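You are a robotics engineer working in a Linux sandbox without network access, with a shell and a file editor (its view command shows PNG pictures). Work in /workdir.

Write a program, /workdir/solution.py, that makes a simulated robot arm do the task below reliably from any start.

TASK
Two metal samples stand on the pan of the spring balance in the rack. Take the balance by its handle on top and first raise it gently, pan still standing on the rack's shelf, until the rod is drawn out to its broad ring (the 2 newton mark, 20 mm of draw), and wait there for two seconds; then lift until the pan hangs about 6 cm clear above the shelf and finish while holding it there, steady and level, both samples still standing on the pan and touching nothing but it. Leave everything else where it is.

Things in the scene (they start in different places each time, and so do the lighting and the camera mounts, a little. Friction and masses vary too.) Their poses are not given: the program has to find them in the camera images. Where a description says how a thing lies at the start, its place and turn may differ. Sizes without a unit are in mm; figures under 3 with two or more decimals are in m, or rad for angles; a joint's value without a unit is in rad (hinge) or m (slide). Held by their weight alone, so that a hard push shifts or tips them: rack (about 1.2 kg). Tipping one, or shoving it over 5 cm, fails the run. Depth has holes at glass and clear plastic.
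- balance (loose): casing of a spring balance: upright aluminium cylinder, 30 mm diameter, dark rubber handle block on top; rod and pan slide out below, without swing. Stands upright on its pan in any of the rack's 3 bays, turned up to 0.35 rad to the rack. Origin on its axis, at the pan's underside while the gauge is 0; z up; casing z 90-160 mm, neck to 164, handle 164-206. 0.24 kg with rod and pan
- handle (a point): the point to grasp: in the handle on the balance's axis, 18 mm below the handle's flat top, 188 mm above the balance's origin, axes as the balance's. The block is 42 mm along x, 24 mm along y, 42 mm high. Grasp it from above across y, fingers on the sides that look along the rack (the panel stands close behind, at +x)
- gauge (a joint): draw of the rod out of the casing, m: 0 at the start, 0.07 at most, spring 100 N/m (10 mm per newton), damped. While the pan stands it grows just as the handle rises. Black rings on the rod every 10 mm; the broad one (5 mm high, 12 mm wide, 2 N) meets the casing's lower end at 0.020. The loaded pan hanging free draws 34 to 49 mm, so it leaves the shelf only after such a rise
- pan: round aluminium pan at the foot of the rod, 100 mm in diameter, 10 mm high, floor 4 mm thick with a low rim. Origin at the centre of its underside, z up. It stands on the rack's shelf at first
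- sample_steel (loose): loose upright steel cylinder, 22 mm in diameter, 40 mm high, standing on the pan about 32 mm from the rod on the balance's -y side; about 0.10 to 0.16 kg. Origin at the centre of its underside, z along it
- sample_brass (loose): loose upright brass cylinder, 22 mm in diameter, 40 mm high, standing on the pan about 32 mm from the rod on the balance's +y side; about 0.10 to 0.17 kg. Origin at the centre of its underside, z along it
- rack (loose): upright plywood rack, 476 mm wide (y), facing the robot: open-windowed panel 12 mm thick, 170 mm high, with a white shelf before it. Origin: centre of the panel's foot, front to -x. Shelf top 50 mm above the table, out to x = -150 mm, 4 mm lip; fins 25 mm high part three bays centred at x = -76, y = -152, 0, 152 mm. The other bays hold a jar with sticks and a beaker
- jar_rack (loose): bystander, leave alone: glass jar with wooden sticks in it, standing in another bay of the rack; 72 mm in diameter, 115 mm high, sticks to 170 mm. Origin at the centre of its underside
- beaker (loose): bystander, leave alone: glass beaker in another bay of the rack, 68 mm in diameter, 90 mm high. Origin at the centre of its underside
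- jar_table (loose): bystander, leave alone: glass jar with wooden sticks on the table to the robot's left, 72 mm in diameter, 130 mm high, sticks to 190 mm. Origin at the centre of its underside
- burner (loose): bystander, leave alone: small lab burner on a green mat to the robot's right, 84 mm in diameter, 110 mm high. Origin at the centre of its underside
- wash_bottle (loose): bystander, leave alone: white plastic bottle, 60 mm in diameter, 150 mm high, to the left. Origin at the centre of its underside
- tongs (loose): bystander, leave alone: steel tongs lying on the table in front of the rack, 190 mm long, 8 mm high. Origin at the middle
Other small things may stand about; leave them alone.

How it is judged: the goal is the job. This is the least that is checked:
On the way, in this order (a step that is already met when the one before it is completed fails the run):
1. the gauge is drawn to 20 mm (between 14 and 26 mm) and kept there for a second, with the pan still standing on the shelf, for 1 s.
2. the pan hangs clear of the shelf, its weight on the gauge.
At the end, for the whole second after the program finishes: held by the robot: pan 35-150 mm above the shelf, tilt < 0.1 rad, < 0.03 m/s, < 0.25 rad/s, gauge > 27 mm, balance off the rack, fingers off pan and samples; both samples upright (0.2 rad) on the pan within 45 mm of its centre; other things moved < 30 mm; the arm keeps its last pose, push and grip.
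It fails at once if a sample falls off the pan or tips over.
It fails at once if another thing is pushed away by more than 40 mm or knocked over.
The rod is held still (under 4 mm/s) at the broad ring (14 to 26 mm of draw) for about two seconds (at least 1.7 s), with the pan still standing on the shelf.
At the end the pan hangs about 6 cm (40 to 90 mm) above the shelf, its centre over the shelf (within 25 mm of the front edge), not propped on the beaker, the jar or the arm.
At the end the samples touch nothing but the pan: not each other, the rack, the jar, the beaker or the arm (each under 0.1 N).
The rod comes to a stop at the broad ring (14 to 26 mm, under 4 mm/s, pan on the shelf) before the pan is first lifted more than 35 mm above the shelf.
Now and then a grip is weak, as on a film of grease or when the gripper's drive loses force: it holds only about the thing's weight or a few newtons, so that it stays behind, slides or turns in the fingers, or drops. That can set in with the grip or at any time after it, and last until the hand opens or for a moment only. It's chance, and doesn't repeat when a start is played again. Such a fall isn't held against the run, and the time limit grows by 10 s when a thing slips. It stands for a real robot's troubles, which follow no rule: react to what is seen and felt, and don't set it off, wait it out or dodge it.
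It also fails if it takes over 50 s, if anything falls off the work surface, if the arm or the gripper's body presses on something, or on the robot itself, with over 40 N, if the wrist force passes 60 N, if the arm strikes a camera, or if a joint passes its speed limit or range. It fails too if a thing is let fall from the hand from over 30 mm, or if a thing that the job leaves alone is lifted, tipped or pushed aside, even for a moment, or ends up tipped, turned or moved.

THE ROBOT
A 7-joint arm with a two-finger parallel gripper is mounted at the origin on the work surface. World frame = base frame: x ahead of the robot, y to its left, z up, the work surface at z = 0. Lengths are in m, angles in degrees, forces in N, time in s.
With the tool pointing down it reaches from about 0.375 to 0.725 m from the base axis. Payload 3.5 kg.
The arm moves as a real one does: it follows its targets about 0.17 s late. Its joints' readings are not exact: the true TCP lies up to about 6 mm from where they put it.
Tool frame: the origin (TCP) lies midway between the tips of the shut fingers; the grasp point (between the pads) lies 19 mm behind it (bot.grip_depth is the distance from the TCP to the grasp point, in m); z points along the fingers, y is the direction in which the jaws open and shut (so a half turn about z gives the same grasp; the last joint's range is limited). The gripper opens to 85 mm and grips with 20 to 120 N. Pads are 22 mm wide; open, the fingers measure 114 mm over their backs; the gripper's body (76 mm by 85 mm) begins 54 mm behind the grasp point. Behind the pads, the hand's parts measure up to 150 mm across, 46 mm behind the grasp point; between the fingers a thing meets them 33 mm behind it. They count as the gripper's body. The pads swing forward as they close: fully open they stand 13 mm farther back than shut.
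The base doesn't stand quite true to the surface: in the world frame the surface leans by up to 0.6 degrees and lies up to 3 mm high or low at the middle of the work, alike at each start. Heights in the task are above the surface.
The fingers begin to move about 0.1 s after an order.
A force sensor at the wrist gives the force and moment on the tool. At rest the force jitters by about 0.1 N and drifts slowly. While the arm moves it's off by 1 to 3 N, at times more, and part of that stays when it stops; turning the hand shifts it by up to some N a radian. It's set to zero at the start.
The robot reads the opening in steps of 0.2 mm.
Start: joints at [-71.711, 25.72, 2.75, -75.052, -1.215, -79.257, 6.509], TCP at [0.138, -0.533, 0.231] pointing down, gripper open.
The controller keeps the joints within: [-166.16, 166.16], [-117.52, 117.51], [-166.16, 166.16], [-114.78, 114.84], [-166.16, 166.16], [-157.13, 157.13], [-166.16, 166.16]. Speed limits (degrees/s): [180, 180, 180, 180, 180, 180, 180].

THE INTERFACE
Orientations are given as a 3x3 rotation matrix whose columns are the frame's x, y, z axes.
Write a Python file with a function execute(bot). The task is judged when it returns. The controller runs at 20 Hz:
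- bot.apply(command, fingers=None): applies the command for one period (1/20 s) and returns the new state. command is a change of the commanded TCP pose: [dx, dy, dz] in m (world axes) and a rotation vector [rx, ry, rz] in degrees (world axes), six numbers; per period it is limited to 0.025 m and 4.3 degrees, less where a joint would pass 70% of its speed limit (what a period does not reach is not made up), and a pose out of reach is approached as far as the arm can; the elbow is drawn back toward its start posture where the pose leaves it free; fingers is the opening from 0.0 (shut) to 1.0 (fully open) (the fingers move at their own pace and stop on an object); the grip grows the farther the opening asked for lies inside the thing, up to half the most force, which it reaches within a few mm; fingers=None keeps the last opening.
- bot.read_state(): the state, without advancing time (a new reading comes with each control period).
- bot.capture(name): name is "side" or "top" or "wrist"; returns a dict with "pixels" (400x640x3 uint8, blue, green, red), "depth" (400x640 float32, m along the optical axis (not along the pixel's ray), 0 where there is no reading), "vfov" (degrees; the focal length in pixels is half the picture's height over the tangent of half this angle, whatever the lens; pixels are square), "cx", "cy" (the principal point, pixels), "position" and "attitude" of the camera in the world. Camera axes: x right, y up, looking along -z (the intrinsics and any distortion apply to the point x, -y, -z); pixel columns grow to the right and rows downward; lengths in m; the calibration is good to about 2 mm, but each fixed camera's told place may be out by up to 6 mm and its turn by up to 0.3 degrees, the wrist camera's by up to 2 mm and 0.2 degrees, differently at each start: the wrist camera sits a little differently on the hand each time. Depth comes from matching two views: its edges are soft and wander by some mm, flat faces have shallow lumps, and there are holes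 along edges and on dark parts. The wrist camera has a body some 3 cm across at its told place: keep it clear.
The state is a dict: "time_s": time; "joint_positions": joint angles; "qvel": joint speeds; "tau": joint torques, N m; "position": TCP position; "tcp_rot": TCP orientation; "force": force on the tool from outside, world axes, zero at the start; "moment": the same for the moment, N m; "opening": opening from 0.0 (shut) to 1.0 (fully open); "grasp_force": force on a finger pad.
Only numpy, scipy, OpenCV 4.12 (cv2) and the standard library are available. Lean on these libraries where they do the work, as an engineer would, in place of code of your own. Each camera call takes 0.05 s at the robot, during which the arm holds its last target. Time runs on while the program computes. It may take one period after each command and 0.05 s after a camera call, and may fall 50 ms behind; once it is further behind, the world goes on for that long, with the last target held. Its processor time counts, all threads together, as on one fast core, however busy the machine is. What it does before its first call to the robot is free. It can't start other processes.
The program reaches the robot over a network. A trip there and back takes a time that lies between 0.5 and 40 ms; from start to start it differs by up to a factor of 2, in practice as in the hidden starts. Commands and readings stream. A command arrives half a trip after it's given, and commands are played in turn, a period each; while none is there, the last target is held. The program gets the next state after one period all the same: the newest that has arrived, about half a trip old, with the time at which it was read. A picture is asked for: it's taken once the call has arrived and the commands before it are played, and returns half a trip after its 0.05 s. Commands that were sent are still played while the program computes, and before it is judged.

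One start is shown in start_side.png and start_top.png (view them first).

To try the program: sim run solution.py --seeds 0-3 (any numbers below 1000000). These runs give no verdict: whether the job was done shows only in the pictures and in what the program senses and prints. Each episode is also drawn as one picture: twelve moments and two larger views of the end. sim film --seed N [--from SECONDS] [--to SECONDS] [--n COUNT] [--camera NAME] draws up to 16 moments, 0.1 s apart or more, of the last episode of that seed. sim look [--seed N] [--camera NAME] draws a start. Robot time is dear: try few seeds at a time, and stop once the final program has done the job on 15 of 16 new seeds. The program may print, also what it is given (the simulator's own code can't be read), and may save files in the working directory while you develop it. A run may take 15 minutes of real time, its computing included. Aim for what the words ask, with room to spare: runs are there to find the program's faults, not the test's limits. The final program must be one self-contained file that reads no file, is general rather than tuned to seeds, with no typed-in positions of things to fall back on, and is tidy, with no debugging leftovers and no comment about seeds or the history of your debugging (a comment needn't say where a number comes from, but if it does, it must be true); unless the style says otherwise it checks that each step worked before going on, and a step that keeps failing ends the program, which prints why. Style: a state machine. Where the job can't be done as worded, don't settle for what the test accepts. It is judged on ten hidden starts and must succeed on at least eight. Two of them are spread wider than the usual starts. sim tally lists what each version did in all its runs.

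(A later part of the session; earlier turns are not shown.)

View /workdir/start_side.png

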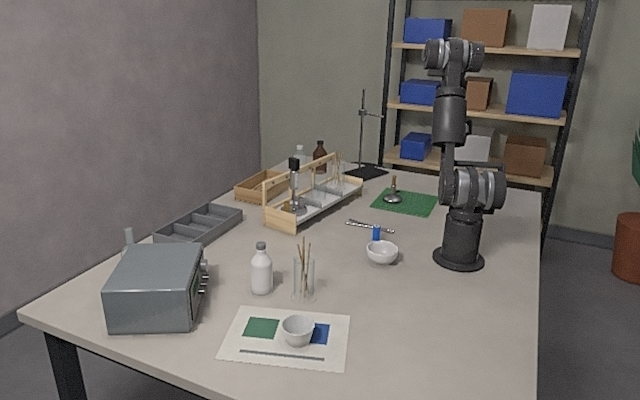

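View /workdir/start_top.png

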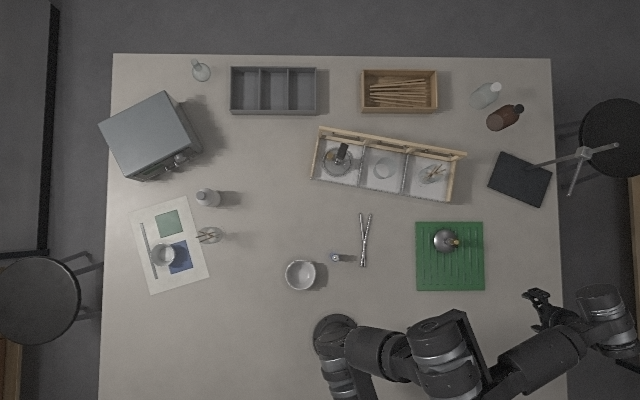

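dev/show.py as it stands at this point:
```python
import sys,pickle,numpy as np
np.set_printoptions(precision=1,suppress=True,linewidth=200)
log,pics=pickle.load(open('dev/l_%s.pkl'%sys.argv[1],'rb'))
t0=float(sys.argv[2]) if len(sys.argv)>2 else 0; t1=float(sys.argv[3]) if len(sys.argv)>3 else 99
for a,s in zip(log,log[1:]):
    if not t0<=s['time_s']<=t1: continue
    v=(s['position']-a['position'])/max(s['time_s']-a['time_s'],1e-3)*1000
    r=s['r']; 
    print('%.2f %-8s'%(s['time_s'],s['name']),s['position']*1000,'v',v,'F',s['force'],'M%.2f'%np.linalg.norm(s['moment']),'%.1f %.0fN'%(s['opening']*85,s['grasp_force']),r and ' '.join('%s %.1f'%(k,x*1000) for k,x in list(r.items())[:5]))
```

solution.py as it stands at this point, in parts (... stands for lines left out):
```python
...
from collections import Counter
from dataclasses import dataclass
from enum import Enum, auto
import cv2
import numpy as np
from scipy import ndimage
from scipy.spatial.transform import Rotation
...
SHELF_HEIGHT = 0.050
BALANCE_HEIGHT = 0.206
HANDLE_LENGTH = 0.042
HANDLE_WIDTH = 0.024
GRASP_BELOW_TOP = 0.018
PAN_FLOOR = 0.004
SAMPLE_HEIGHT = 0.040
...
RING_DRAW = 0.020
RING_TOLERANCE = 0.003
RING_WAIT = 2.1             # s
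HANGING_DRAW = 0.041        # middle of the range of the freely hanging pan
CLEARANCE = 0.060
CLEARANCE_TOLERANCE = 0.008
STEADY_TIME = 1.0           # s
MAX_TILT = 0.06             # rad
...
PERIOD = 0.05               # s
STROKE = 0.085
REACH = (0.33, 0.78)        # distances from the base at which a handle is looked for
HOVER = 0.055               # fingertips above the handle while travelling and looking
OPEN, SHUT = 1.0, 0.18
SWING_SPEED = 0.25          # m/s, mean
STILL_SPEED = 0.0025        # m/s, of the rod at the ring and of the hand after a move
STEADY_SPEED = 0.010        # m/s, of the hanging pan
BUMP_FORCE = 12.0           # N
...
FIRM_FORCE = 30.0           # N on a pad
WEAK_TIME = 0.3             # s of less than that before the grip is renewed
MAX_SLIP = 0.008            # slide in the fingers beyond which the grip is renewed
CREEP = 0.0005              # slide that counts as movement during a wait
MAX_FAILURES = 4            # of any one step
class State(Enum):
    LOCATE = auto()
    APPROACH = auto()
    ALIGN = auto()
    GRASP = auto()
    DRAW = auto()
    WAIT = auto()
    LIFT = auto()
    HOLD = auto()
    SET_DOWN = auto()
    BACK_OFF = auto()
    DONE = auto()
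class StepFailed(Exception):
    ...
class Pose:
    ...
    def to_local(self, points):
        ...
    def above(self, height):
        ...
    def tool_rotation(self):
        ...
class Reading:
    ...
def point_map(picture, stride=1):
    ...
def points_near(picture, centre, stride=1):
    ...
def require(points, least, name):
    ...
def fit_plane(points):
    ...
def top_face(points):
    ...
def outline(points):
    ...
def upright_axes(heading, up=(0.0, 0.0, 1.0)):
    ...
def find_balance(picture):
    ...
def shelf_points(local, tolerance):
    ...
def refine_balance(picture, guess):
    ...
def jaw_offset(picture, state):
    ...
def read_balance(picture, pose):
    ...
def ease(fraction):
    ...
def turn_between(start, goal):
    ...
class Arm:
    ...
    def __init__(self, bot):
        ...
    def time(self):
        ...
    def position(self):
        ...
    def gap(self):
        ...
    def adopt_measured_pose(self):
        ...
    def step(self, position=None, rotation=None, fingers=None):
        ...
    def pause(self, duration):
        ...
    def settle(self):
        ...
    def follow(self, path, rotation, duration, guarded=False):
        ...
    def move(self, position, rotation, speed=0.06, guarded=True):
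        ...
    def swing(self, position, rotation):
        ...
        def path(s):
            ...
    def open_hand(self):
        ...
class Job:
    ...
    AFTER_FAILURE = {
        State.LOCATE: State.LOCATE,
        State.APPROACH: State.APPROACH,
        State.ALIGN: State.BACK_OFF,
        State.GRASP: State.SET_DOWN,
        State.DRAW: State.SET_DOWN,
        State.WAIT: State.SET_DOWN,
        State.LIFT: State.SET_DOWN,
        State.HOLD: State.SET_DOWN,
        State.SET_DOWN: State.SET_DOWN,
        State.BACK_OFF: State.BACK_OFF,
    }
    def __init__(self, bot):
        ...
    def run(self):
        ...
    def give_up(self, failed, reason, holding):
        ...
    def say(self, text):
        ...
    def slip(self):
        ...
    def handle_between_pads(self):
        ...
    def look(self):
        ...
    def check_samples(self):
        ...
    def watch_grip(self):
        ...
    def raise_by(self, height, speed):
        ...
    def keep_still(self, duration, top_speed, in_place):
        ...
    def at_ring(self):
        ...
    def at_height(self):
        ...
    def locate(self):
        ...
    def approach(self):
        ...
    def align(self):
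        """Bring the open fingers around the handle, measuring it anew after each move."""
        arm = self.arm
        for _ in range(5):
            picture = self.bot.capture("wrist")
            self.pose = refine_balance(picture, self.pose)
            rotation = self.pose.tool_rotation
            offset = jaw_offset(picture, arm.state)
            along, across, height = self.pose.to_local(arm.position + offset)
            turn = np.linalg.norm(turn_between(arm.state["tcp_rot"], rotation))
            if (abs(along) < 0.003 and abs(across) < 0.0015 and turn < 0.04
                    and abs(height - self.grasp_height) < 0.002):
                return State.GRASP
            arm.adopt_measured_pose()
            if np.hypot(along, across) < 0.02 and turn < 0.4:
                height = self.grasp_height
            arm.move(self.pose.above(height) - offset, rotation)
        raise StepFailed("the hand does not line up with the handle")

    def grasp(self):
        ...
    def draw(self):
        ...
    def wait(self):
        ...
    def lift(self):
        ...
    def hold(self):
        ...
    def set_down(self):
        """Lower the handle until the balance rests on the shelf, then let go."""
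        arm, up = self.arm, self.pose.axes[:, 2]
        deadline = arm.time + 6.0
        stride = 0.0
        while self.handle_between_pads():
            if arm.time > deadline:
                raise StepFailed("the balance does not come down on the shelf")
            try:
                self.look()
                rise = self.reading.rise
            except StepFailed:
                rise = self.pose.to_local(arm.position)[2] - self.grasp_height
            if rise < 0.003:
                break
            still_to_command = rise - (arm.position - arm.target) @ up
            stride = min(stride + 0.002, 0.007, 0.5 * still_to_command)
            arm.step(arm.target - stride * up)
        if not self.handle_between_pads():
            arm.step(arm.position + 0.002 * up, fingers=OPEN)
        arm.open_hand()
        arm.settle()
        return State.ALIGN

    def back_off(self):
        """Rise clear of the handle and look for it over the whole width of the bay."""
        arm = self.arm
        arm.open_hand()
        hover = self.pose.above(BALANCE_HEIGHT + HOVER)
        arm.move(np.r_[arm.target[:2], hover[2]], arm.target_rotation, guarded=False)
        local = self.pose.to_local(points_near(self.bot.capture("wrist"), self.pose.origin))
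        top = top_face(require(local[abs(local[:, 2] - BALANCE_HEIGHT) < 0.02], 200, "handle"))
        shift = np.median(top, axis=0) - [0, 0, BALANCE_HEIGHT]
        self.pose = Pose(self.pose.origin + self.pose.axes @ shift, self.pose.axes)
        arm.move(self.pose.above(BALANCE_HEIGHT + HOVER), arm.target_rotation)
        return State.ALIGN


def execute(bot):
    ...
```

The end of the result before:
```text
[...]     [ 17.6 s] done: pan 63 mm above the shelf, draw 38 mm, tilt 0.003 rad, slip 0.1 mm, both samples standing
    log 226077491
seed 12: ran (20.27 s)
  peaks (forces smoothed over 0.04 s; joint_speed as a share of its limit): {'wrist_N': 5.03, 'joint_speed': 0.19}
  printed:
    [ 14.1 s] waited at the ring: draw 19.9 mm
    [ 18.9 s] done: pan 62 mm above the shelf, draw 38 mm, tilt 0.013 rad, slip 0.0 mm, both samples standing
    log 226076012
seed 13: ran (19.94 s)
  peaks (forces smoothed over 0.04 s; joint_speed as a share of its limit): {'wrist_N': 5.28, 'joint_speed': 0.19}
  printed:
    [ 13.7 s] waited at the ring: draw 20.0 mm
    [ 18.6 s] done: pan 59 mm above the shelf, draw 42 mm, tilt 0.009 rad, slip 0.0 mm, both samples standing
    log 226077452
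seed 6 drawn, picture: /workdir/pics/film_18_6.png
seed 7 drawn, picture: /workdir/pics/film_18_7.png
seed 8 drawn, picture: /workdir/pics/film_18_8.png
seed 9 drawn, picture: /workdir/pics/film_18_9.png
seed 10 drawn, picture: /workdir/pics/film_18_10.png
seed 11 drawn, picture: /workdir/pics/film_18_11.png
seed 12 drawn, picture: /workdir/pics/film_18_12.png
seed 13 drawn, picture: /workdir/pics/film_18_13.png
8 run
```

```bash
cd /workdir; cat > dev/inject.py <<'E'

_apply=Spy.apply
def _inj(s,c,f=None):
    r=s.job.reading; ph=getattr(s,'ph',0); name=s.log[-1]['name'] if s.log else ''
    if ph==0 and r and TRIG(name,r): s.ph=ph=1; print('inject at',s.log[-1]['time_s'],name)
    if ph==1:
        if f is not None and f>.9: s.ph=2
        elif s.job.slip>.036: s.ph=2; f=SHUT
        else: f=ASK/85
    st=_apply(s,c,f)
    if getattr(s,'ph',0)==1 and FAKE: st=dict(st,grasp_force=59.)
    return st
Spy.apply=_inj
E
mk(){ (cat solution.py dev/tail.py dev/inject.py; echo "TRIG=lambda n,r: $2; ASK=$3; FAKE=$4") > inj_$1.py; sed -i 's/^TRIG=\(.*\); ASK/TRIG=(\1); ASK/' inj_$1.py; }
mk a "n=='draw'" 24.7 True; mk b "n=='lift' and r.draw>.026" 24.5 True;  mk c "n=='hold'" 24.7 True; mk d "n=='lift' and r.clearance>.02" 24.2 False
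for x in a:20 b:21 c:22 d:23; do sim run inj_${x%:*}.py --seeds ${x#*:}; done
```

```text
seed 20: ran (24.13 s)
  peaks (forces smoothed over 0.04 s; joint_speed as a share of its limit): {'wrist_N': 5.03, 'joint_speed': 0.19}
  printed:
    inject at 9.4167 draw
    [ 10.5 s] DRAW failed: the handle has slid 9 mm in the fingers
    [ 18.0 s] waited at the ring: draw 20.5 mm
    [ 22.8 s] done: pan 62 mm above the shelf, draw 38 mm, tilt 0.005 rad, slip 0.1 mm, both samples standing
    log 226157964
seed 20 drawn, picture: /workdir/pics/film_19_20.png
1 run
seed 21: ran (30.92 s)
  peaks (forces smoothed over 0.04 s; joint_speed as a share of its limit): {'wrist_N': 8.21, 'joint_speed': 0.18}
  printed:
    [ 12.9 s] waited at the ring: draw 19.9 mm
    inject at 14.025 lift
    [ 14.2 s] LIFT failed: the handle has slid 21 mm in the fingers
    [ 24.8 s] waited at the ring: draw 20.0 mm
    [ 29.6 s] done: pan 65 mm above the shelf, draw 36 mm, tilt 0.001 rad, slip 0.1 mm, both samples standing
    log 226238891
seed 21 drawn, picture: /workdir/pics/film_20_21.png
1 run
seed 22: ran (27.84 s)
  peaks (forces smoothed over 0.04 s; joint_speed as a share of its limit): {'wrist_N': 5.16, 'joint_speed': 0.24}
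  printed:
    [ 14.0 s] waited at the ring: draw 19.9 mm
    inject at 17.9083 hold
    [ 18.1 s] HOLD failed: the handle has slid 28 mm in the fingers
    [ 23.2 s] GRASP failed: only 1 of the two samples stand on the pan
    [ 23.6 s] GRASP failed: only 1 of the two samples stand on the pan
    [ 24.1 s] GRASP failed: only 1 of the two samples stand on the pan
    [ 25.9 s] GRASP failed: only 1 of the two samples stand on the pan
    [ 25.9 s] giving up: GRASP keeps failing (only 1 of the two samples stand on the pan)
    log 226305781
seed 22 drawn, picture: /workdir/pics/film_21_22.png
1 run
seed 23: ran (29.77 s)
  peaks (forces smoothed over 0.04 s; joint_speed as a share of its limit): {'wrist_N': 5.41, 'joint_speed': 0.17}
  printed:
    [ 12.6 s] waited at the ring: draw 19.9 mm
    inject at 14.6083 lift
    [ 14.8 s] LIFT failed: the handle has slid 29 mm in the fingers
    [ 23.5 s] waited at the ring: draw 20.0 mm
    [ 28.4 s] done: pan 62 mm above the shelf, draw 39 mm, tilt 0.005 rad, slip 0.2 mm, both samples standing
    log 226375088
seed 23 drawn, picture: /workdir/pics/film_22_23.png
1 run
```

```bash
cd /workdir; python3 dev/show.py 226305781 17.7 23.3 | cut -c1-190 | awk 'NR<25||NR%4==0'; echo; python3 dev/show.py 226238891 13.8 21 | awk 'NR<25||NR%4==0'; sim film --seed 22 --from 17.8 --to 19.3 --n 12 --camera wrist
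```

View /workdir/pics/film_21_22.png

```text
17.80 lift     [575.   91.4 318. ] v [ 0.1  0.1 -0.1] F [ 0.  -0.2 -4.8] M0.03 23.0 59N rise 100.8 draw 40.0 clearance 60.8 tilt 13.6 sag 106.2
17.91 hold     [575.   91.3 318. ] v [ 0.2 -0.1 -0. ] F [ 0.1 -0.1 -4.9] M0.04 23.0 59N rise 100.8 draw 40.0 clearance 60.8 tilt 6.0 sag 106.2
18.02 hold     [575.   91.4 318. ] v [ 0.1  0.2 -0.1] F [ 0.  -0.1 -5. ] M0.03 23.0 59N rise 100.9 draw 40.1 clearance 60.9 tilt 5.7 sag 106.1
18.13 hold     [575.1  91.3 318.2] v [ 1.2 -0.2  2.4] F [-0.4 -0.  -0.3] M0.02 24.6 0N rise 100.8 draw 40.0 clearance 60.8 tilt 13.0 sag 106.2
18.31 set_down [575.3  91.4 318.4] v [1.1 0.3 1.2] F [ 0.3 -0.1 -0.1] M0.01 24.7 0N rise 4.1 draw 3.0 clearance 1.1 tilt 3.8 sag 203.5
18.43 set_down [575.4  91.3 318.3] v [ 0.5 -1.  -0.8] F [0.3 0.  0.2] M0.01 18.8 0N rise 3.3 draw -2.0 clearance 5.3 tilt 76.9 sag 204.3
18.48 set_down [575.5  91.1 317.8] v [  2.   -4.  -10.5] F [ 0.8 -0.  -0.1] M0.03 15.5 0N rise 3.3 draw -2.0 clearance 5.3 tilt 76.9 sag 204.3
18.52 set_down [575.4  91.  317.6] v [-1.1 -2.2 -4.6] F [ 0.8 -0.3 -0.2] M0.04 15.3 0N rise 3.3 draw -2.0 clearance 5.3 tilt 76.9 sag 204.3
18.57 set_down [575.3  91.  317.8] v [-2.9 -0.2  4.1] F [ 0.7 -0.1  0.1] M0.03 18.8 0N rise 3.3 draw -2.0 clearance 5.3 tilt 76.9 sag 204.3
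18.62 set_down [575.1  90.8 318.5] v [-3.3 -3.4 13.3] F [ 0.3 -0.5 -0.1] M0.02 26.1 0N rise 3.3 draw -2.0 clearance 5.3 tilt 76.9 sag 204.3
18.68 set_down [575.1  90.8 319.2] v [ 0.5 -0.2 15.1] F [-0.2 -0.4 -0. ] M0.01 33.5 0N rise 3.3 draw -2.0 clearance 5.3 tilt 76.9 sag 204.3
18.73 set_down [575.2  90.7 319.7] v [ 1.1 -0.9  9.5] F [ 0.3 -0.1  0.3] M0.03 40.9 0N rise 3.3 draw -2.0 clearance 5.3 tilt 76.9 sag 204.3
18.77 set_down [575.2  90.8 320. ] v [0.6 1.4 5.4] F [ 0.4 -0.1  0.6] M0.02 48.3 0N rise 3.3 draw -2.0 clearance 5.3 tilt 76.9 sag 204.3
18.82 set_down [575.3  90.9 320.1] v [0.5 1.8 3.1] F [ 0.4 -0.1 -0.1] M0.03 55.7 0N rise 3.3 draw -2.0 clearance 5.3 tilt 76.9 sag 204.3
18.88 set_down [575.3  91.  320.2] v [0.3 2.1 1.6] F [ 0.   0.1 -0.2] M0.01 62.9 0N rise 3.3 draw -2.0 clearance 5.3 tilt 76.9 sag 204.3
18.93 set_down [575.3  91.1 320.2] v [0.3 1.6 0.9] F [ 0.2 -0.2 -0.3] M0.02 70.0 0N rise 3.3 draw -2.0 clearance 5.3 tilt 76.9 sag 204.3
18.98 set_down [575.3  91.2 320.3] v [0.2 1.8 0.4] F [-0.   0.  -0.2] M0.02 76.7 0N rise 3.3 draw -2.0 clearance 5.3 tilt 76.9 sag 204.3
19.02 set_down [575.3  91.2 320.3] v [0.1 1.4 0.3] F [-0.1  0.1 -0.1] M0.00 83.1 0N rise 3.3 draw -2.0 clearance 5.3 tilt 76.9 sag 204.3
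19.07 set_down [575.3  91.3 320.3] v [0.5 1.1 0.9] F [-0.   0.1 -0.2] M0.02 84.9 0N rise 3.3 draw -2.0 clearance 5.3 tilt 76.9 sag 204.3
19.12 set_down [575.3  91.3 320.3] v [ 0.1  1.  -0.3] F [-0.1 -0.2 -0.1] M0.01 84.9 0N rise 3.3 draw -2.0 clearance 5.3 tilt 76.9 sag 204.3
19.18 set_down [575.3  91.4 320.3] v [0.1 1.2 0.1] F [ 0.1 -0.1  0.1] M0.02 84.9 0N rise 3.3 draw -2.0 clearance 5.3 tilt 76.9 sag 204.3
19.23 set_down [575.3  91.4 320.3] v [0.1 0.6 0.1] F [-0.   0.1 -0.1] M0.01 84.9 0N rise 3.3 draw -2.0 clearance 5.3 tilt 76.9 sag 204.3
19.27 set_down [575.4  91.5 320.3] v [0.2 1.  0.3] F [-0.   0.3 -0.3] M0.01 84.9 0N rise 3.3 draw -2.0 clearance 5.3 tilt 76.9 sag 204.3
19.39 align    [575.4  91.5 320.3] v [0.1 0.6 0.2] F [-0.  -0.1 -0.1] M0.01 84.9 0N rise 3.3 draw -2.0 clearance 5.3 tilt 76.9 sag 204.3
19.59 align    [575.4  91.8 320.3] v [-0.2  3.4 -0.1] F [-0.   0.1  0. ] M0.02 84.9 0N rise 3.3 draw -2.0 clearance 5.3 tilt 76.9 sag 204.3
19.79 align    [574.8  91.  320.3] v [-3.8 -8.   0.3] F [-0.1  0.3 -0.6] M0.02 84.9 0N rise 3.3 draw -2.0 clearance 5.3 tilt 76.9 sag 204.3
19.99 align    [573.6  89.  320.3] v [ -7.1 -11.9  -0.3] F [-0.4 -0.5 -0.4] M0.03 84.9 0N rise 3.3 draw -2.0 clearance 5.3 tilt 76.9 sag 204.3
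20.19 align    [572.4  86.5 320.3] v [ -5.2 -11.5  -0.2] F [ 0.1 -0.1 -0.9] M0.02 84.9 0N rise 3.3 draw -2.0 clearance 5.3 tilt 76.9 sag 204.3
20.39 align    [571.7  84.7 320.4] v [-2.2 -7.2  0.8] F [-0.  -0.6  0.2] M0.03 84.9 0N rise 3.3 draw -2.0 clearance 5.3 tilt 76.9 sag 204.3
20.59 align    [571.9  84.1 320.5] v [ 2.4  0.7 -0.3] F [ 0.3  0.  -0. ] M0.01 84.9 0N rise 3.3 draw -2.0 clearance 5.3 tilt 76.9 sag 204.3
20.86 align    [572.1  84.4 319.9] v [-0.7  1.5 -5.2] F [ 0.  -0.1 -0.2] M0.02 84.9 0N rise 3.3 draw -2.0 clearance 5.3 tilt 76.9 sag 204.3
21.06 align    [572.1  84.  319.2] v [-0.6 -2.1 -1.8] F [ 0.1 -0.2 -0. ] M0.01 84.9 0N rise 3.3 draw -2.0 clearance 5.3 tilt 76.9 sag 204.3
21.26 align    [572.   83.7 317.4] v [ -0.5  -0.8 -16.5] F [ 0.5 -0.1  0.1] M0.02 84.9 0N rise 3.3 draw -2.0 clearance 5.3 tilt 76.9 sag 204.3
21.46 align    [571.8  83.7 310.6] v [ -0.6   1.6 -44.7] F [ 0.  -0.7  0.2] M0.02 84.9 0N rise 3.3 draw -2.0 clearance 5.3 tilt 76.9 sag 204.3
21.66 align    [571.9  83.5 298.3] v [  0.5  -9.1 -70.2] F [-0.4 -1.6 -0. ] M0.02 84.9 0N rise 3.3 draw -2.0 clearance 5.3 tilt 76.9 sag 204.3
21.86 align    [571.6  82.8 281.9] v [ -1.9   0.7 -86.3] F [-0.6 -1.5  0.8] M0.04 84.9 0N rise 3.3 draw -2.0 clearance 5.3 tilt 76.9 sag 204.3
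22.06 align    [571.2  83.1 264.7] v [ -1.8   1.3 -84.3] F [-0.4  0.3  0.5] M0.03 84.9 0N rise 3.3 draw -2.0 clearance 5.3 tilt 76.9 sag 204.3
22.26 align    [570.9  83.3 246.5] v [ -1.6   0.3 -90.3] F [-0.5 -0.7 -1.2] M0.03 84.9 0N rise 3.3 draw -2.0 clearance 5.3 tilt 76.9 sag 204.3
22.46 align    [570.7  83.2 231.3] v [ -0.9  -0.4 -66.3] F [-0.4 -0.   0. ] M0.02 84.9 0N rise 3.3 draw -2.0 clearance 5.3 tilt 76.9 sag 204.3
22.66 align    [570.5  83.2 221.5] v [ -0.5  -0.2 -37.7] F [ 0.9 -0.  -0.3] M0.03 84.9 0N rise 3.3 draw -2.0 clearance 5.3 tilt 76.9 sag 204.3
22.86 align    [570.4  83.2 217.3] v [ -0.8   0.1 -12.9] F [-0.1 -0.6  0.5] M0.01 84.9 0N rise 3.3 draw -2.0 clearance 5.3 tilt 76.9 sag 204.3
23.06 align    [570.3  83.3 216.4] v [-1.   1.1 -2.2] F [ 0.1 -0.6  0.2] M0.02 84.9 0N rise 3.3 draw -2.0 clearance 5.3 tilt 76.9 sag 204.3

13.91 lift     [457.8 -97.5 241.6] v [-0.4 -0.2 15.3] F [ 0.5  0.1 -3.5] M0.12 23.0 59N rise 22.9 draw 23.1 clearance -0.1 tilt 3.6 sag 105.9
14.03 lift     [457.7 -97.5 244.5] v [-0.6  0.  25.3] F [ 0.7  0.2 -3.9] M0.07 23.0 59N rise 24.9 draw 25.0 clearance -0.1 tilt 6.0 sag 105.9
14.14 lift     [457.7 -97.5 248. ] v [-0.2 -0.  29.8] F [ 0.5 -0.3 -3.6] M0.05 23.0 59N rise 28.0 draw 28.0 clearance -0.1 tilt 9.9 sag 106.0
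14.25 lift     [457.8 -97.5 251.8] v [ 0.6 -0.2 35.1] F [-0.3  0.5  0.9] M0.06 24.4 0N rise 31.5 draw 31.6 clearance -0.2 tilt 7.0 sag 105.9
14.43 set_down [458.1 -97.5 258.4] v [ 1.8 -0.1 35.9] F [ 0.  -0.  -0.3] M0.03 24.6 0N rise -0.2 draw 0.1 clearance -0.2 tilt 5.7 sag 144.6
14.48 set_down [458.  -97.5 259. ] v [-1.5 -0.1 12.1] F [ 0.5  0.5 -0.1] M0.05 24.6 0N rise -0.2 draw 0.1 clearance -0.2 tilt 5.7 sag 144.6
14.53 set_down [458.  -97.5 259.3] v [-1.2  0.2  5.7] F [0.1 0.7 0.2] M0.03 28.1 0N rise -0.2 draw 0.1 clearance -0.2 tilt 5.7 sag 144.6
14.58 set_down [457.9 -97.5 259.5] v [-0.6  0.3  3.2] F [ 0.2  0.6 -0. ] M0.02 35.3 0N rise -0.2 draw 0.1 clearance -0.2 tilt 5.7 sag 144.6
14.63 set_down [457.9 -97.5 259.6] v [-0.2  0.1  2. ] F [0.4 0.2 0. ] M0.03 42.7 0N rise -0.2 draw 0.1 clearance -0.2 tilt 5.7 sag 144.6
14.68 set_down [457.9 -97.5 259.6] v [ 0.1 -0.2  1.4] F [ 0.1  0.4 -0. ] M0.02 50.1 0N rise -0.2 draw 0.1 clearance -0.2 tilt 5.7 sag 144.6
14.73 set_down [457.9 -97.5 259.7] v [ 0.4 -0.   0.7] F [ 0.1  0.1 -0.2] M0.02 57.4 0N rise -0.2 draw 0.1 clearance -0.2 tilt 5.7 sag 144.6
14.78 set_down [458.  -97.5 259.7] v [ 0.6 -0.1  0.9] F [0.3 0.4 0. ] M0.02 64.6 0N rise -0.2 draw 0.1 clearance -0.2 tilt 5.7 sag 144.6
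14.83 set_down [458.  -97.5 259.7] v [0.5 0.  0.6] F [-0.   0.5  0. ] M0.02 71.7 0N rise -0.2 draw 0.1 clearance -0.2 tilt 5.7 sag 144.6
14.88 set_down [458.  -97.6 259.8] v [-0.2 -2.3  1. ] F [-0.1  0.7  0.1] M0.02 78.2 0N rise -0.2 draw 0.1 clearance -0.2 tilt 5.7 sag 144.6
14.93 set_down [457.9 -97.8 259.8] v [-1.1 -3.1  0.7] F [-0.4  0.4  0.2] M0.02 84.3 0N rise -0.2 draw 0.1 clearance -0.2 tilt 5.7 sag 144.6
14.98 set_down [457.9 -97.8 259.9] v [-0.  -1.6  1.1] F [-0.2  0.2 -0.2] M0.01 84.9 0N rise -0.2 draw 0.1 clearance -0.2 tilt 5.7 sag 144.6
15.03 set_down [457.9 -97.8 259.9] v [-0.6  0.2  0.6] F [-0.   0.3  0.1] M0.01 84.9 0N rise -0.2 draw 0.1 clearance -0.2 tilt 5.7 sag 144.6
15.08 set_down [457.9 -97.8 259.9] v [-0.   1.1  0.5] F [-0.2  0.4 -0.2] M0.03 84.9 0N rise -0.2 draw 0.1 clearance -0.2 tilt 5.7 sag 144.6
15.13 set_down [457.9 -97.7 259.9] v [-0.2  0.8  0.5] F [-0.2  0.3 -0.1] M0.01 84.9 0N rise -0.2 draw 0.1 clearance -0.2 tilt 5.7 sag 144.6
15.18 set_down [457.9 -97.7 260. ] v [0.2 1.2 0.7] F [-0.1  0.3 -0.3] M0.02 84.9 0N rise -0.2 draw 0.1 clearance -0.2 tilt 5.7 sag 144.6
15.30 align    [457.9 -97.6 260. ] v [-0.   0.5  0.6] F [ 0.1  0.3 -0.4] M0.02 84.9 0N rise -0.2 draw 0.1 clearance -0.2 tilt 5.7 sag 144.6
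15.35 align    [457.9 -97.6 260.1] v [0.1 0.6 0.3] F [ 0.   0.4 -0.4] M0.02 84.9 0N rise -0.2 draw 0.1 clearance -0.2 tilt 5.7 sag 144.6
15.40 align    [457.9 -97.6 260.1] v [-0.3  0.5 -0.1] F [ 0.1  0.3 -0.1] M0.02 84.9 0N rise -0.2 draw 0.1 clearance -0.2 tilt 5.7 sag 144.6
15.45 align    [457.9 -97.5 260.1] v [-0.5  0.5  0.1] F [ 0.   0.2 -0.2] M0.04 84.9 0N rise -0.2 draw 0.1 clearance -0.2 tilt 5.7 sag 144.6
15.65 align    [458.3 -97.5 256.9] v [ -0.7   1.  -36.5] F [0.4 0.7 0.9] M0.02 84.9 0N rise -0.2 draw 0.1 clearance -0.2 tilt 5.7 sag 144.6
15.85 align    [457.5 -97.2 245.1] v [ -3.9   1.6 -69.1] F [0.9 0.5 1.2] M0.01 84.9 0N rise -0.2 draw 0.1 clearance -0.2 tilt 5.7 sag 144.6
16.05 align    [456.8 -96.9 230.6] v [ -3.7   1.6 -70.6] F [-0.3 -0.3 -0.3] M0.02 84.9 0N rise -0.2 draw 0.1 clearance -0.2 tilt 5.7 sag 144.6
16.25 align    [456.3 -96.7 220.2] v [ -1.7   0.6 -38.2] F [ 0.4  0.7 -0.8] M0.03 84.9 0N rise -0.2 draw 0.1 clearance -0.2 tilt 5.7 sag 144.6
16.45 align    [456.2 -96.6 216.9] v [ 0.4 -0.1 -6.5] F [-0.1  0.3  0. ] M0.01 84.9 0N rise -0.2 draw 0.1 clearance -0.2 tilt 5.7 sag 144.6
16.72 align    [456.2 -96.6 216.5] v [-0.   0.  -0.3] F [-0.3  0.1  0.3] M0.01 84.9 0N rise -0.2 draw 0.1 clearance -0.2 tilt 5.7 sag 144.6
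16.92 align    [455.9 -96.6 216.2] v [-3.8 -0.2 -3. ] F [ 0.3  0.1 -0.4] M0.01 84.9 0N rise -0.2 draw 0.1 clearance -0.2 tilt 5.7 sag 144.6
17.12 align    [455.1 -96.5 215.3] v [-2.8  1.7 -0.5] F [0.3 0.1 0.5] M0.02 84.9 0N rise -0.2 draw 0.1 clearance -0.2 tilt 5.7 sag 144.6
17.32 align    [455.  -96.8 216.1] v [-0.1 -1.7  3.3] F [ 0.3 -0.2 -0.1] M0.02 84.9 0N rise -0.2 draw 0.1 clearance -0.2 tilt 5.7 sag 144.6
17.58 align    [455.  -96.8 216.4] v [-0.1  0.1  0.3] F [ 0.1  0.5 -0.2] M0.01 84.9 0N rise -0.2 draw 0.1 clearance -0.2 tilt 5.7 sag 144.6
17.78 align    [454.5 -97.3 216.5] v [-4.9 -2.7  1.5] F [-0.4 -0.2 -0. ] M0.02 84.9 0N rise -0.2 draw 0.1 clearance -0.2 tilt 5.7 sag 144.6
17.98 align    [454.8 -97.1 217.6] v [6.6 3.1 5.5] F [ 0.9 -0.1  0.1] M0.02 84.9 0N rise -0.2 draw 0.1 clearance -0.2 tilt 5.7 sag 144.6
18.18 align    [455.3 -96.7 217.5] v [ 1.6  0.6 -1.6] F [0.1 0.5 0.1] M0.02 84.9 0N rise -0.2 draw 0.1 clearance -0.2 tilt 5.7 sag 144.6
18.45 align    [455.5 -96.6 217.2] v [ 0.3  0.2 -0.4] F [ 0.2 -0.   0.2] M0.03 84.9 0N rise -0.2 draw 0.1 clearance -0.2 tilt 5.7 sag 144.6
18.65 align    [455.7 -96.6 217.2] v [ 2.5  1.8 -0.8] F [-0.6  0.7  0.7] M0.02 84.9 0N rise -0.2 draw 0.1 clearance -0.2 tilt 5.7 sag 144.6
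18.85 align    [454.9 -96.3 216.2] v [-7.5 -1.3 -2.1] F [ 0.2 -0.4 -0.1] M0.02 84.9 0N rise -0.2 draw 0.1 clearance -0.2 tilt 5.7 sag 144.6
19.05 align    [454.3 -96.5 216.5] v [-1.2 -1.1  1.5] F [0.2 0.1 0.3] M0.01 84.9 0N rise -0.2 draw 0.1 clearance -0.2 tilt 5.7 sag 144.6
19.38 grasp    [454.3 -96.5 216.6] v [0.4 0.5 0.1] F [-0.  -0.2  0.2] M0.02 81.6 0N rise -0.2 draw 0.1 clearance -0.2 tilt 14.7 sag 105.4
19.58 grasp    [454.2 -96.6 216.6] v [-0.4 -1.9  0.1] F [ 0.2  0.  -0.2] M0.02 59.9 0N rise -0.2 draw 0.1 clearance -0.2 tilt 14.7 sag 105.4
19.78 grasp    [454.1 -97.1 216.7] v [-0.6 -0.1  0.5] F [ 0.3 -0.2 -0. ] M0.01 38.0 0N rise -0.2 draw 0.1 clearance -0.2 tilt 14.7 sag 105.4
19.98 grasp    [454.  -97.  216.8] v [-0.4  0.2  0.4] F [ 0.7 -0.2 -0. ] M0.02 29.4 0N rise -0.2 draw 0.1 clearance -0.2 tilt 14.7 sag 105.4
20.18 grasp    [453.9 -96.8 216.9] v [ 0.2 -0.1  0.1] F [0.2 0.8 7.3] M0.35 23.7 57N rise -0.2 draw 0.1 clearance -0.2 tilt 14.7 sag 105.4
20.38 grasp    [453.9 -96.8 216.9] v [0.3 0.1 0.3] F [0.4 0.9 7.6] M0.36 23.7 57N rise -0.2 draw 0.1 clearance -0.2 tilt 14.7 sag 105.4
20.72 draw     [454.  -96.8 216.9] v [0.2 0.1 0.1] F [0.4 0.9 6.6] M0.34 23.7 57N rise -0.3 draw -0.2 clearance -0.1 tilt 2.6 sag 106.0
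picture: /workdir/pics/part_0_22.png
```

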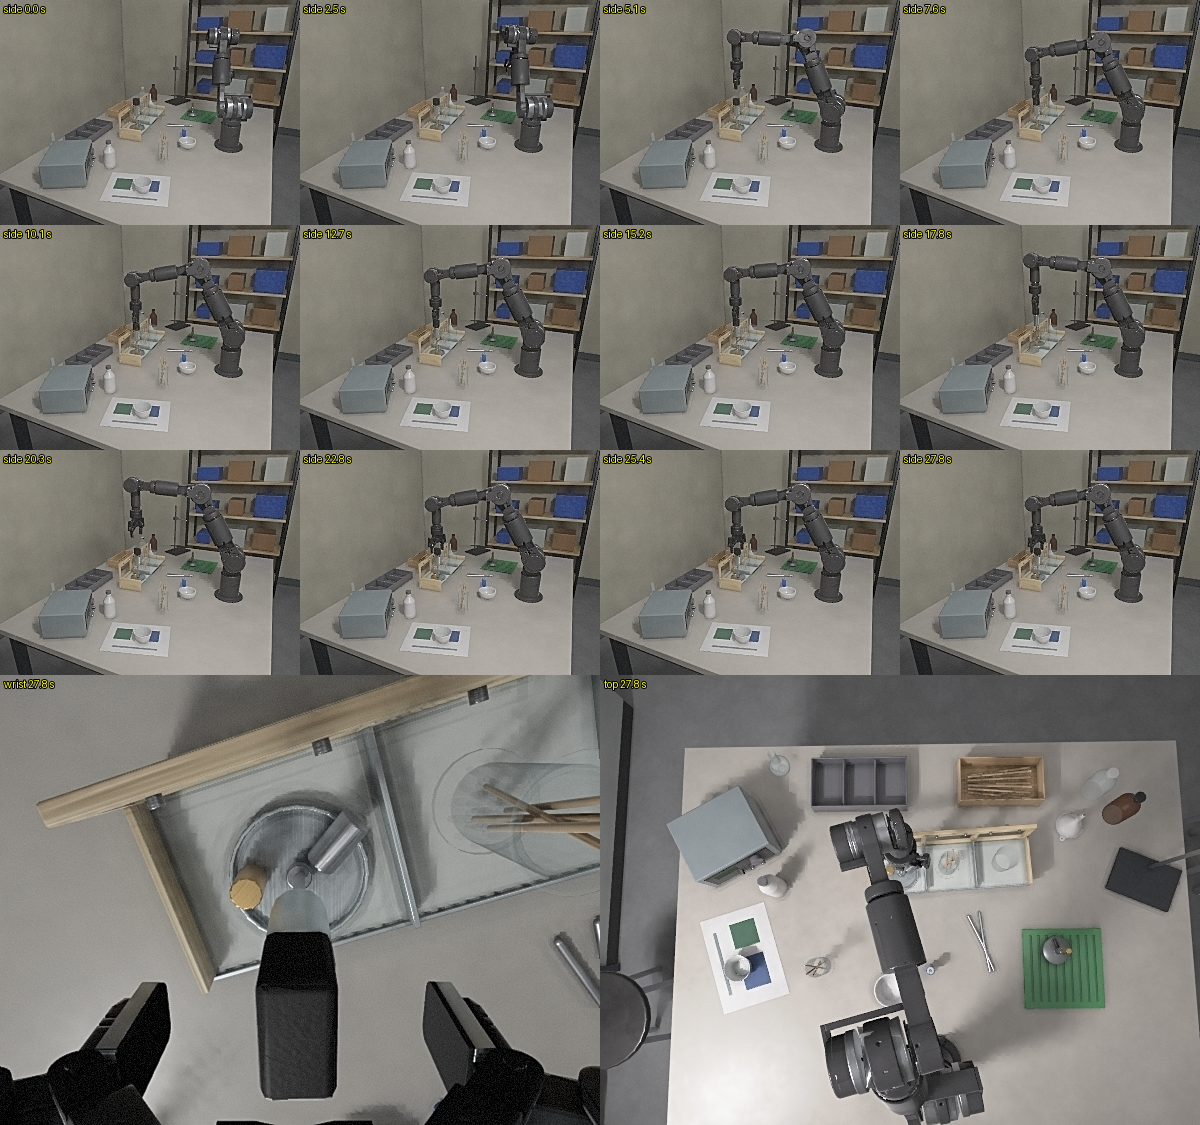

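```bash
cd /workdir; python3 - <<'E'
s=open('solution.py').read()
def rep(a,b):
    global s
    assert s.count(a)==1,a
    s=s.replace(a,b)
rep('''(abs(along) < 0.003 and abs(across) < 0.0015 and turn < 0.04
                    and abs(height - self.grasp_height) < 0.002)''','''(abs(along) < 0.004 and abs(across) < 0.0018 and turn < 0.05
                    and abs(height - self.grasp_height) < 0.0035)''')
rep('''            still_to_command = rise - (arm.position - arm.target) @ up
''','''            if (arm.state["force"] - start_force) @ up > BUMP_FORCE:
                break
            still_to_command = rise - (arm.position - arm.target) @ up
''')
rep('''        stride = 0.0
''','''        stride, start_force = 0.0, arm.state["force"].copy()
''')
rep('''Rise clear of the handle and look for it over the whole width of the bay.''','''Rise clear of the handle, look for it over the whole bay and move above it.''')
open('solution.py','w').write(s)
E
mk(){ (cat solution.py dev/tail.py dev/inject.py; echo "TRIG=(lambda n,r: $2); ASK=$3; FAKE=$4") > inj_$1.py; }
mk a "n=='hold'" 23.5 False; mk b "n=='wait'" 23.95 True
sim run inj_a.py --seeds 24; sim run inj_b.py --seeds 25
```

```text
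seed 24: ran (27.76 s)
  peaks (forces smoothed over 0.04 s; joint_speed as a share of its limit): {'wrist_N': 4.84, 'joint_speed': 0.2}
  printed:
    [ 12.8 s] WAIT failed: the grip has fallen to 29 N
    [ 21.6 s] waited at the ring: draw 20.2 mm
    inject at 25.4667 hold
    [ 26.4 s] done: pan 64 mm above the shelf, draw 37 mm, tilt 0.011 rad, slip 0.1 mm, both samples standing
    log 226483763
seed 24 drawn, picture: /workdir/pics/film_23_24.png
1 run
seed 25: ran (26.06 s)
  peaks (forces smoothed over 0.04 s; joint_speed as a share of its limit): {'wrist_N': 5.01, 'joint_speed': 0.18}
  printed:
    inject at 11.7083 wait
    [ 12.2 s] WAIT failed: the handle has slid 20 mm in the fingers
    [ 19.9 s] waited at the ring: draw 20.5 mm
    [ 24.7 s] done: pan 62 mm above the shelf, draw 39 mm, tilt 0.010 rad, slip 0.1 mm, both samples standing
    log 226556548
seed 25 drawn, picture: /workdir/pics/film_24_25.png
1 run
```

```bash
cd /workdir; python3 dev/show.py 226483763 11.5 17.8 | awk 'NR<25||NR%3==0';python3 dev/show.py 226483763 25.3
mk(){ (cat solution.py dev/tail.py dev/inject.py; echo "TRIG=(lambda n,r: $2); ASK=$3; FAKE=$4") > inj_$1.py; }
mk a "n=='hold'" 23.65 False; sim run inj_a.py --seeds 26
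```

```text
11.54 draw     [492.2  77.2 236.3] v [ 0.  -0.5  3.8] F [-0.3 -0.2 -2.9] M0.03 23.5 32N rise 19.1 draw 19.2 clearance -0.1 tilt 3.6 sag 105.9
11.66 draw     [492.2  77.2 236.5] v [ 0.2 -0.5  1.7] F [-0.4 -0.2 -3. ] M0.04 23.5 32N rise 19.5 draw 19.6 clearance -0.1 tilt 12.4 sag 105.8
11.78 draw     [492.2  77.1 236.6] v [-0.  -0.2  1. ] F [-0.4  0.1 -3. ] M0.03 23.5 32N rise 19.7 draw 19.7 clearance -0.1 tilt 4.5 sag 105.9
11.89 wait     [492.2  77.1 236.7] v [ 0.  -0.3  0.7] F [-0.   0.  -2.8] M0.03 23.5 32N rise 19.8 draw 19.8 clearance -0.0 tilt 1.1 sag 105.9
12.01 wait     [492.2  77.1 236.8] v [-0.1 -0.1  0.7] F [-0.1  0.2 -2.7] M0.03 23.5 32N rise 19.8 draw 20.0 clearance -0.2 tilt 3.8 sag 106.0
12.12 wait     [492.3  77.1 236.8] v [ 0.2 -0.1  0.8] F [-0.  -0.1 -2.9] M0.01 23.5 32N rise 19.9 draw 20.0 clearance -0.1 tilt 3.6 sag 105.9
12.24 wait     [492.3  77.1 236.9] v [ 0.1 -0.1  0.7] F [-0.   0.1 -2.6] M0.00 23.4 31N rise 19.7 draw 19.8 clearance -0.1 tilt 2.0 sag 106.3
12.36 wait     [492.3  77.1 237. ] v [-0.  -0.1  0.6] F [ 0.1 -0.  -2.8] M0.02 23.4 31N rise 19.3 draw 19.3 clearance -0.0 tilt 19.2 sag 106.8
12.47 wait     [492.3  77.1 237.1] v [0.2 0.1 0.6] F [-0.3 -0.1 -2.7] M0.03 23.4 30N rise 18.9 draw 19.0 clearance -0.1 tilt 1.3 sag 107.3
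12.58 wait     [492.3  77.1 237.1] v [-0.   0.   0.7] F [ 0.1 -0.2 -2.5] M0.04 23.4 30N rise 18.5 draw 18.6 clearance -0.1 tilt 10.0 sag 107.7
12.69 wait     [492.3  77.1 237.2] v [-0.  -0.   0.5] F [-0.1 -0.1 -2.6] M0.03 23.4 29N rise 18.2 draw 18.1 clearance 0.0 tilt 6.0 sag 108.2
12.81 wait     [492.3  77.1 237.1] v [ 0.   0.1 -0.9] F [ 0.  -0.2 -2.7] M0.04 23.4 29N rise 17.7 draw 17.7 clearance -0.0 tilt 3.7 sag 108.7
12.92 set_down [492.3  77.1 236.9] v [ 0.1  0.3 -1.9] F [-0.1 -0.1 -2.8] M0.03 23.4 31N rise 17.2 draw 17.2 clearance -0.0 tilt 3.6 sag 109.0
13.03 set_down [492.4  77.2 236.4] v [ 0.6  0.4 -4.1] F [-0.2 -0.1 -2.7] M0.09 23.4 31N rise 16.9 draw 17.0 clearance -0.1 tilt 11.7 sag 109.0
13.14 set_down [493.1  77.3 234.5] v [  7.1   0.9 -17.9] F [-0.7 -0.2 -1.6] M0.10 23.4 31N rise 16.4 draw 16.4 clearance -0.1 tilt 4.9 sag 109.1
13.26 set_down [493.1  77.3 229.6] v [ -0.8   0.2 -41.5] F [ 0.1 -0.2 -1.8] M0.12 23.4 32N rise 13.8 draw 13.8 clearance 0.1 tilt 4.9 sag 109.3
13.38 set_down [493.   77.3 225.5] v [ -0.3   0.4 -35.2] F [ 0.2 -0.  -1.8] M0.13 23.4 32N rise 8.9 draw 9.0 clearance -0.1 tilt 3.7 sag 109.3
13.49 set_down [493.   77.4 223.2] v [ -0.6   0.3 -20.2] F [ 0.1 -0.4 -1.3] M0.14 23.4 32N rise 5.0 draw 5.1 clearance -0.1 tilt 11.1 sag 109.3
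13.61 set_down [492.9  77.4 221.9] v [ -0.3   0.1 -11.1] F [-0.3 -0.  -1.4] M0.15 23.4 32N rise 2.8 draw 3.0 clearance -0.1 tilt 5.7 sag 109.3
13.66 set_down [492.9  77.4 221.5] v [-0.3  0.1 -6.8] F [-0.1 -0.5 -1.3] M0.14 23.4 32N rise 2.8 draw 3.0 clearance -0.1 tilt 5.7 sag 109.3
13.71 set_down [492.8  77.4 221.3] v [-1.3  0.9 -3.6] F [-0.2 -0.4 -0.4] M0.02 26.9 0N rise 2.8 draw 3.0 clearance -0.1 tilt 5.7 sag 109.3
13.76 set_down [492.8  77.4 221.3] v [-0.8 -0.3 -0.7] F [-0.3 -0.1 -0. ] M0.02 34.1 0N rise 2.8 draw 3.0 clearance -0.1 tilt 5.7 sag 109.3
13.81 set_down [492.7  77.4 221.2] v [-1.2 -0.5 -1.2] F [-0.2 -0.8  0.2] M0.03 41.5 0N rise 2.8 draw 3.0 clearance -0.1 tilt 5.7 sag 109.3
13.86 set_down [492.7  77.4 221.2] v [-1.2 -0.2 -1.6] F [-0.  -0.6  0.3] M0.01 48.9 0N rise 2.8 draw 3.0 clearance -0.1 tilt 5.7 sag 109.3
14.01 set_down [492.5  77.3 221. ] v [-0.9 -0.1 -1.3] F [-0.4 -0.5  0.2] M0.01 70.6 0N rise 2.8 draw 3.0 clearance -0.1 tilt 5.7 sag 109.3
14.16 set_down [492.4  77.3 220.9] v [-0.8 -0.3 -0.7] F [-0.  -0.1  0.4] M0.00 84.9 0N rise 2.8 draw 3.0 clearance -0.1 tilt 5.7 sag 109.3
14.31 set_down [492.2  77.2 220.7] v [-1.3 -0.5 -0.7] F [0.3 0.1 0.3] M0.03 84.9 0N rise 2.8 draw 3.0 clearance -0.1 tilt 5.7 sag 109.3
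14.53 align    [491.8  77.1 220.5] v [-1.5 -0.3 -0.7] F [-0.1 -0.  -0. ] M0.02 84.9 0N rise 2.8 draw 3.0 clearance -0.1 tilt 5.7 sag 109.3
14.68 align    [491.7  77.1 220.4] v [-0.8 -0.3 -1.9] F [-0.   0.2 -0.1] M0.02 84.9 0N rise 2.8 draw 3.0 clearance -0.1 tilt 5.7 sag 109.3
14.82 align    [492.4  77.3 219.6] v [11.4  3.7 -7. ] F [0.  0.2 0.4] M0.02 84.9 0N rise 2.8 draw 3.0 clearance -0.1 tilt 5.7 sag 109.3
14.97 align    [492.9  77.5 217.9] v [ -0.9   0.2 -10.9] F [ 0.1 -0.   0. ] M0.01 84.9 0N rise 2.8 draw 3.0 clearance -0.1 tilt 5.7 sag 109.3
15.12 align    [492.8  77.5 217.2] v [-0.8 -0.3 -2.8] F [ 0.6 -0.2  0.3] M0.01 84.9 0N rise 2.8 draw 3.0 clearance -0.1 tilt 5.7 sag 109.3
15.34 align    [492.8  77.5 217. ] v [-0.3  0.  -0.6] F [0.3 0.2 0.1] M0.02 84.9 0N rise 2.8 draw 3.0 clearance -0.1 tilt 5.7 sag 109.3
15.49 align    [492.5  77.6 216.8] v [-3.4  1.4 -2.2] F [ 0.5 -0.  -0.1] M0.01 84.9 0N rise 2.8 draw 3.0 clearance -0.1 tilt 5.7 sag 109.3
15.64 align    [491.6  78.  216.3] v [-6.4  3.4 -4.1] F [ 0.3 -0.3 -0. ] M0.02 84.9 0N rise 2.8 draw 3.0 clearance -0.1 tilt 5.7 sag 109.3
15.79 align    [491.   78.3 216. ] v [-1.9  0.8 -1. ] F [-0.  -0.5  0.3] M0.03 84.9 0N rise 2.8 draw 3.0 clearance -0.1 tilt 5.7 sag 109.3
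16.07 grasp    [490.9  78.4 215.9] v [-0.3  0.   0.1] F [-0.3 -0.4  0.2] M0.02 84.9 0N rise -0.1 draw -0.1 clearance -0.1 tilt 13.4 sag 105.1
16.23 grasp    [490.9  78.4 215.9] v [-0.2  0.   0.1] F [-0.3 -0.5  0.2] M0.01 81.6 0N rise -0.1 draw -0.1 clearance -0.1 tilt 13.4 sag 105.1
16.38 grasp    [490.8  78.4 215.9] v [-0.7  0.7 -0.3] F [-0.2 -0.5 -0.1] M0.02 65.3 0N rise -0.1 draw -0.1 clearance -0.1 tilt 13.4 sag 105.1
16.52 grasp    [490.8  78.3 216. ] v [-0.2 -0.3  0.3] F [-0.6 -0.5 -0.1] M0.02 48.9 0N rise -0.1 draw -0.1 clearance -0.1 tilt 13.4 sag 105.1
16.68 grasp    [490.8  78.3 216. ] v [-0.2  0.   0. ] F [-0.1 -0.3 -0.1] M0.03 36.0 0N rise -0.1 draw -0.1 clearance -0.1 tilt 13.4 sag 105.1
16.82 grasp    [490.7  78.3 216. ] v [-0.3  0.   0.1] F [-0.2 -0.6  0.1] M0.04 29.4 0N rise -0.1 draw -0.1 clearance -0.1 tilt 13.4 sag 105.1
16.98 grasp    [490.5  78.2 216.1] v [-1.1 -1.1  3.1] F [-0.1 -0.9  3.3] M0.13 23.4 52N rise -0.1 draw -0.1 clearance -0.1 tilt 13.4 sag 105.1
17.12 grasp    [490.5  78.2 216.2] v [-0.1 -0.2 -0.1] F [-0.2 -0.4  2.9] M0.12 23.2 57N rise -0.1 draw -0.1 clearance -0.1 tilt 13.4 sag 105.1
17.27 grasp    [490.5  78.2 216.2] v [-0.1  0.6  0.2] F [ 0.3 -0.6  2.7] M0.14 23.2 58N rise -0.1 draw -0.1 clearance -0.1 tilt 13.4 sag 105.1
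17.56 draw     [490.5  78.2 216.2] v [-0.   0.  -0.1] F [ 0.3 -0.6  2.4] M0.20 23.2 57N rise -0.2 draw -0.1 clearance -0.1 tilt 3.6 sag 105.3
25.35 lift     [491.7  77.8 317.3] v [ 0.1 -0.   0.3] F [ 0.1 -0.3 -4.7] M0.02 23.2 58N rise 100.9 draw 37.1 clearance 63.8 tilt 10.5 sag 105.4
25.47 hold     [491.7  77.8 317.3] v [ 0.  -0.   0.2] F [ 0.  -0.2 -4.9] M0.02 23.2 58N rise 100.8 draw 36.9 clearance 64.0 tilt 18.8 sag 105.5
25.58 hold     [491.7  77.8 317.3] v [0.1 0.  0.1] F [ 0.1  0.1 -4.7] M0.04 23.2 58N rise 100.9 draw 36.9 clearance 64.0 tilt 2.8 sag 105.4
25.70 hold     [491.7  77.8 317.3] v [0.1 0.  0.2] F [ 0.1 -0.  -4.6] M0.02 23.2 58N rise 100.9 draw 36.9 clearance 63.9 tilt 11.9 sag 105.5
25.82 hold     [491.7  77.8 317.3] v [0.1 0.  0. ] F [-0.1  0.2 -4.6] M0.02 23.7 37N rise 100.9 draw 37.0 clearance 63.9 tilt 4.7 sag 105.4
25.93 hold     [491.7  77.8 317.4] v [0.  0.1 0.1] F [-0.1 -0.1 -4.4] M0.02 23.7 37N rise 100.9 draw 37.1 clearance 63.8 tilt 0.7 sag 105.4
26.05 hold     [491.7  77.8 317.4] v [0.1 0.  0. ] F [-0.3 -0.3 -4.3] M0.01 23.7 37N rise 101.0 draw 37.0 clearance 64.0 tilt 8.2 sag 105.4
26.16 hold     [491.7  77.7 317.4] v [ 0.2 -0.4  0.1] F [ 0.  -0.1 -4.2] M0.01 23.7 37N rise 101.0 draw 36.9 clearance 64.1 tilt 8.5 sag 105.4
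26.27 hold     [491.7  77.8 317.4] v [0.1 0.2 0.2] F [-0.  -0.2 -4.5] M0.02 23.7 37N rise 100.9 draw 37.1 clearance 63.9 tilt 7.9 sag 105.4
26.38 hold     [491.7  77.8 317.4] v [0.  0.1 0. ] F [ 0.2 -0.3 -4.6] M0.03 23.7 37N rise 101.0 draw 37.1 clearance 63.9 tilt 10.2 sag 105.4
seed 26: ran (32.71 s)
  peaks (forces smoothed over 0.04 s; joint_speed as a share of its limit): {'wrist_N': 4.65, 'joint_speed': 0.16}
  printed:
    [ 13.3 s] waited at the ring: draw 19.9 mm
    inject at 17.1667 hold
    [ 17.6 s] HOLD failed: the grip has fallen to 13 N
    [ 26.5 s] waited at the ring: draw 19.8 mm
    [ 31.3 s] done: pan 65 mm above the shelf, draw 35 mm, tilt 0.005 rad, slip -0.1 mm, both samples standing
    log 226687952
seed 26 drawn, picture: /workdir/pics/film_25_26.png
1 run
```

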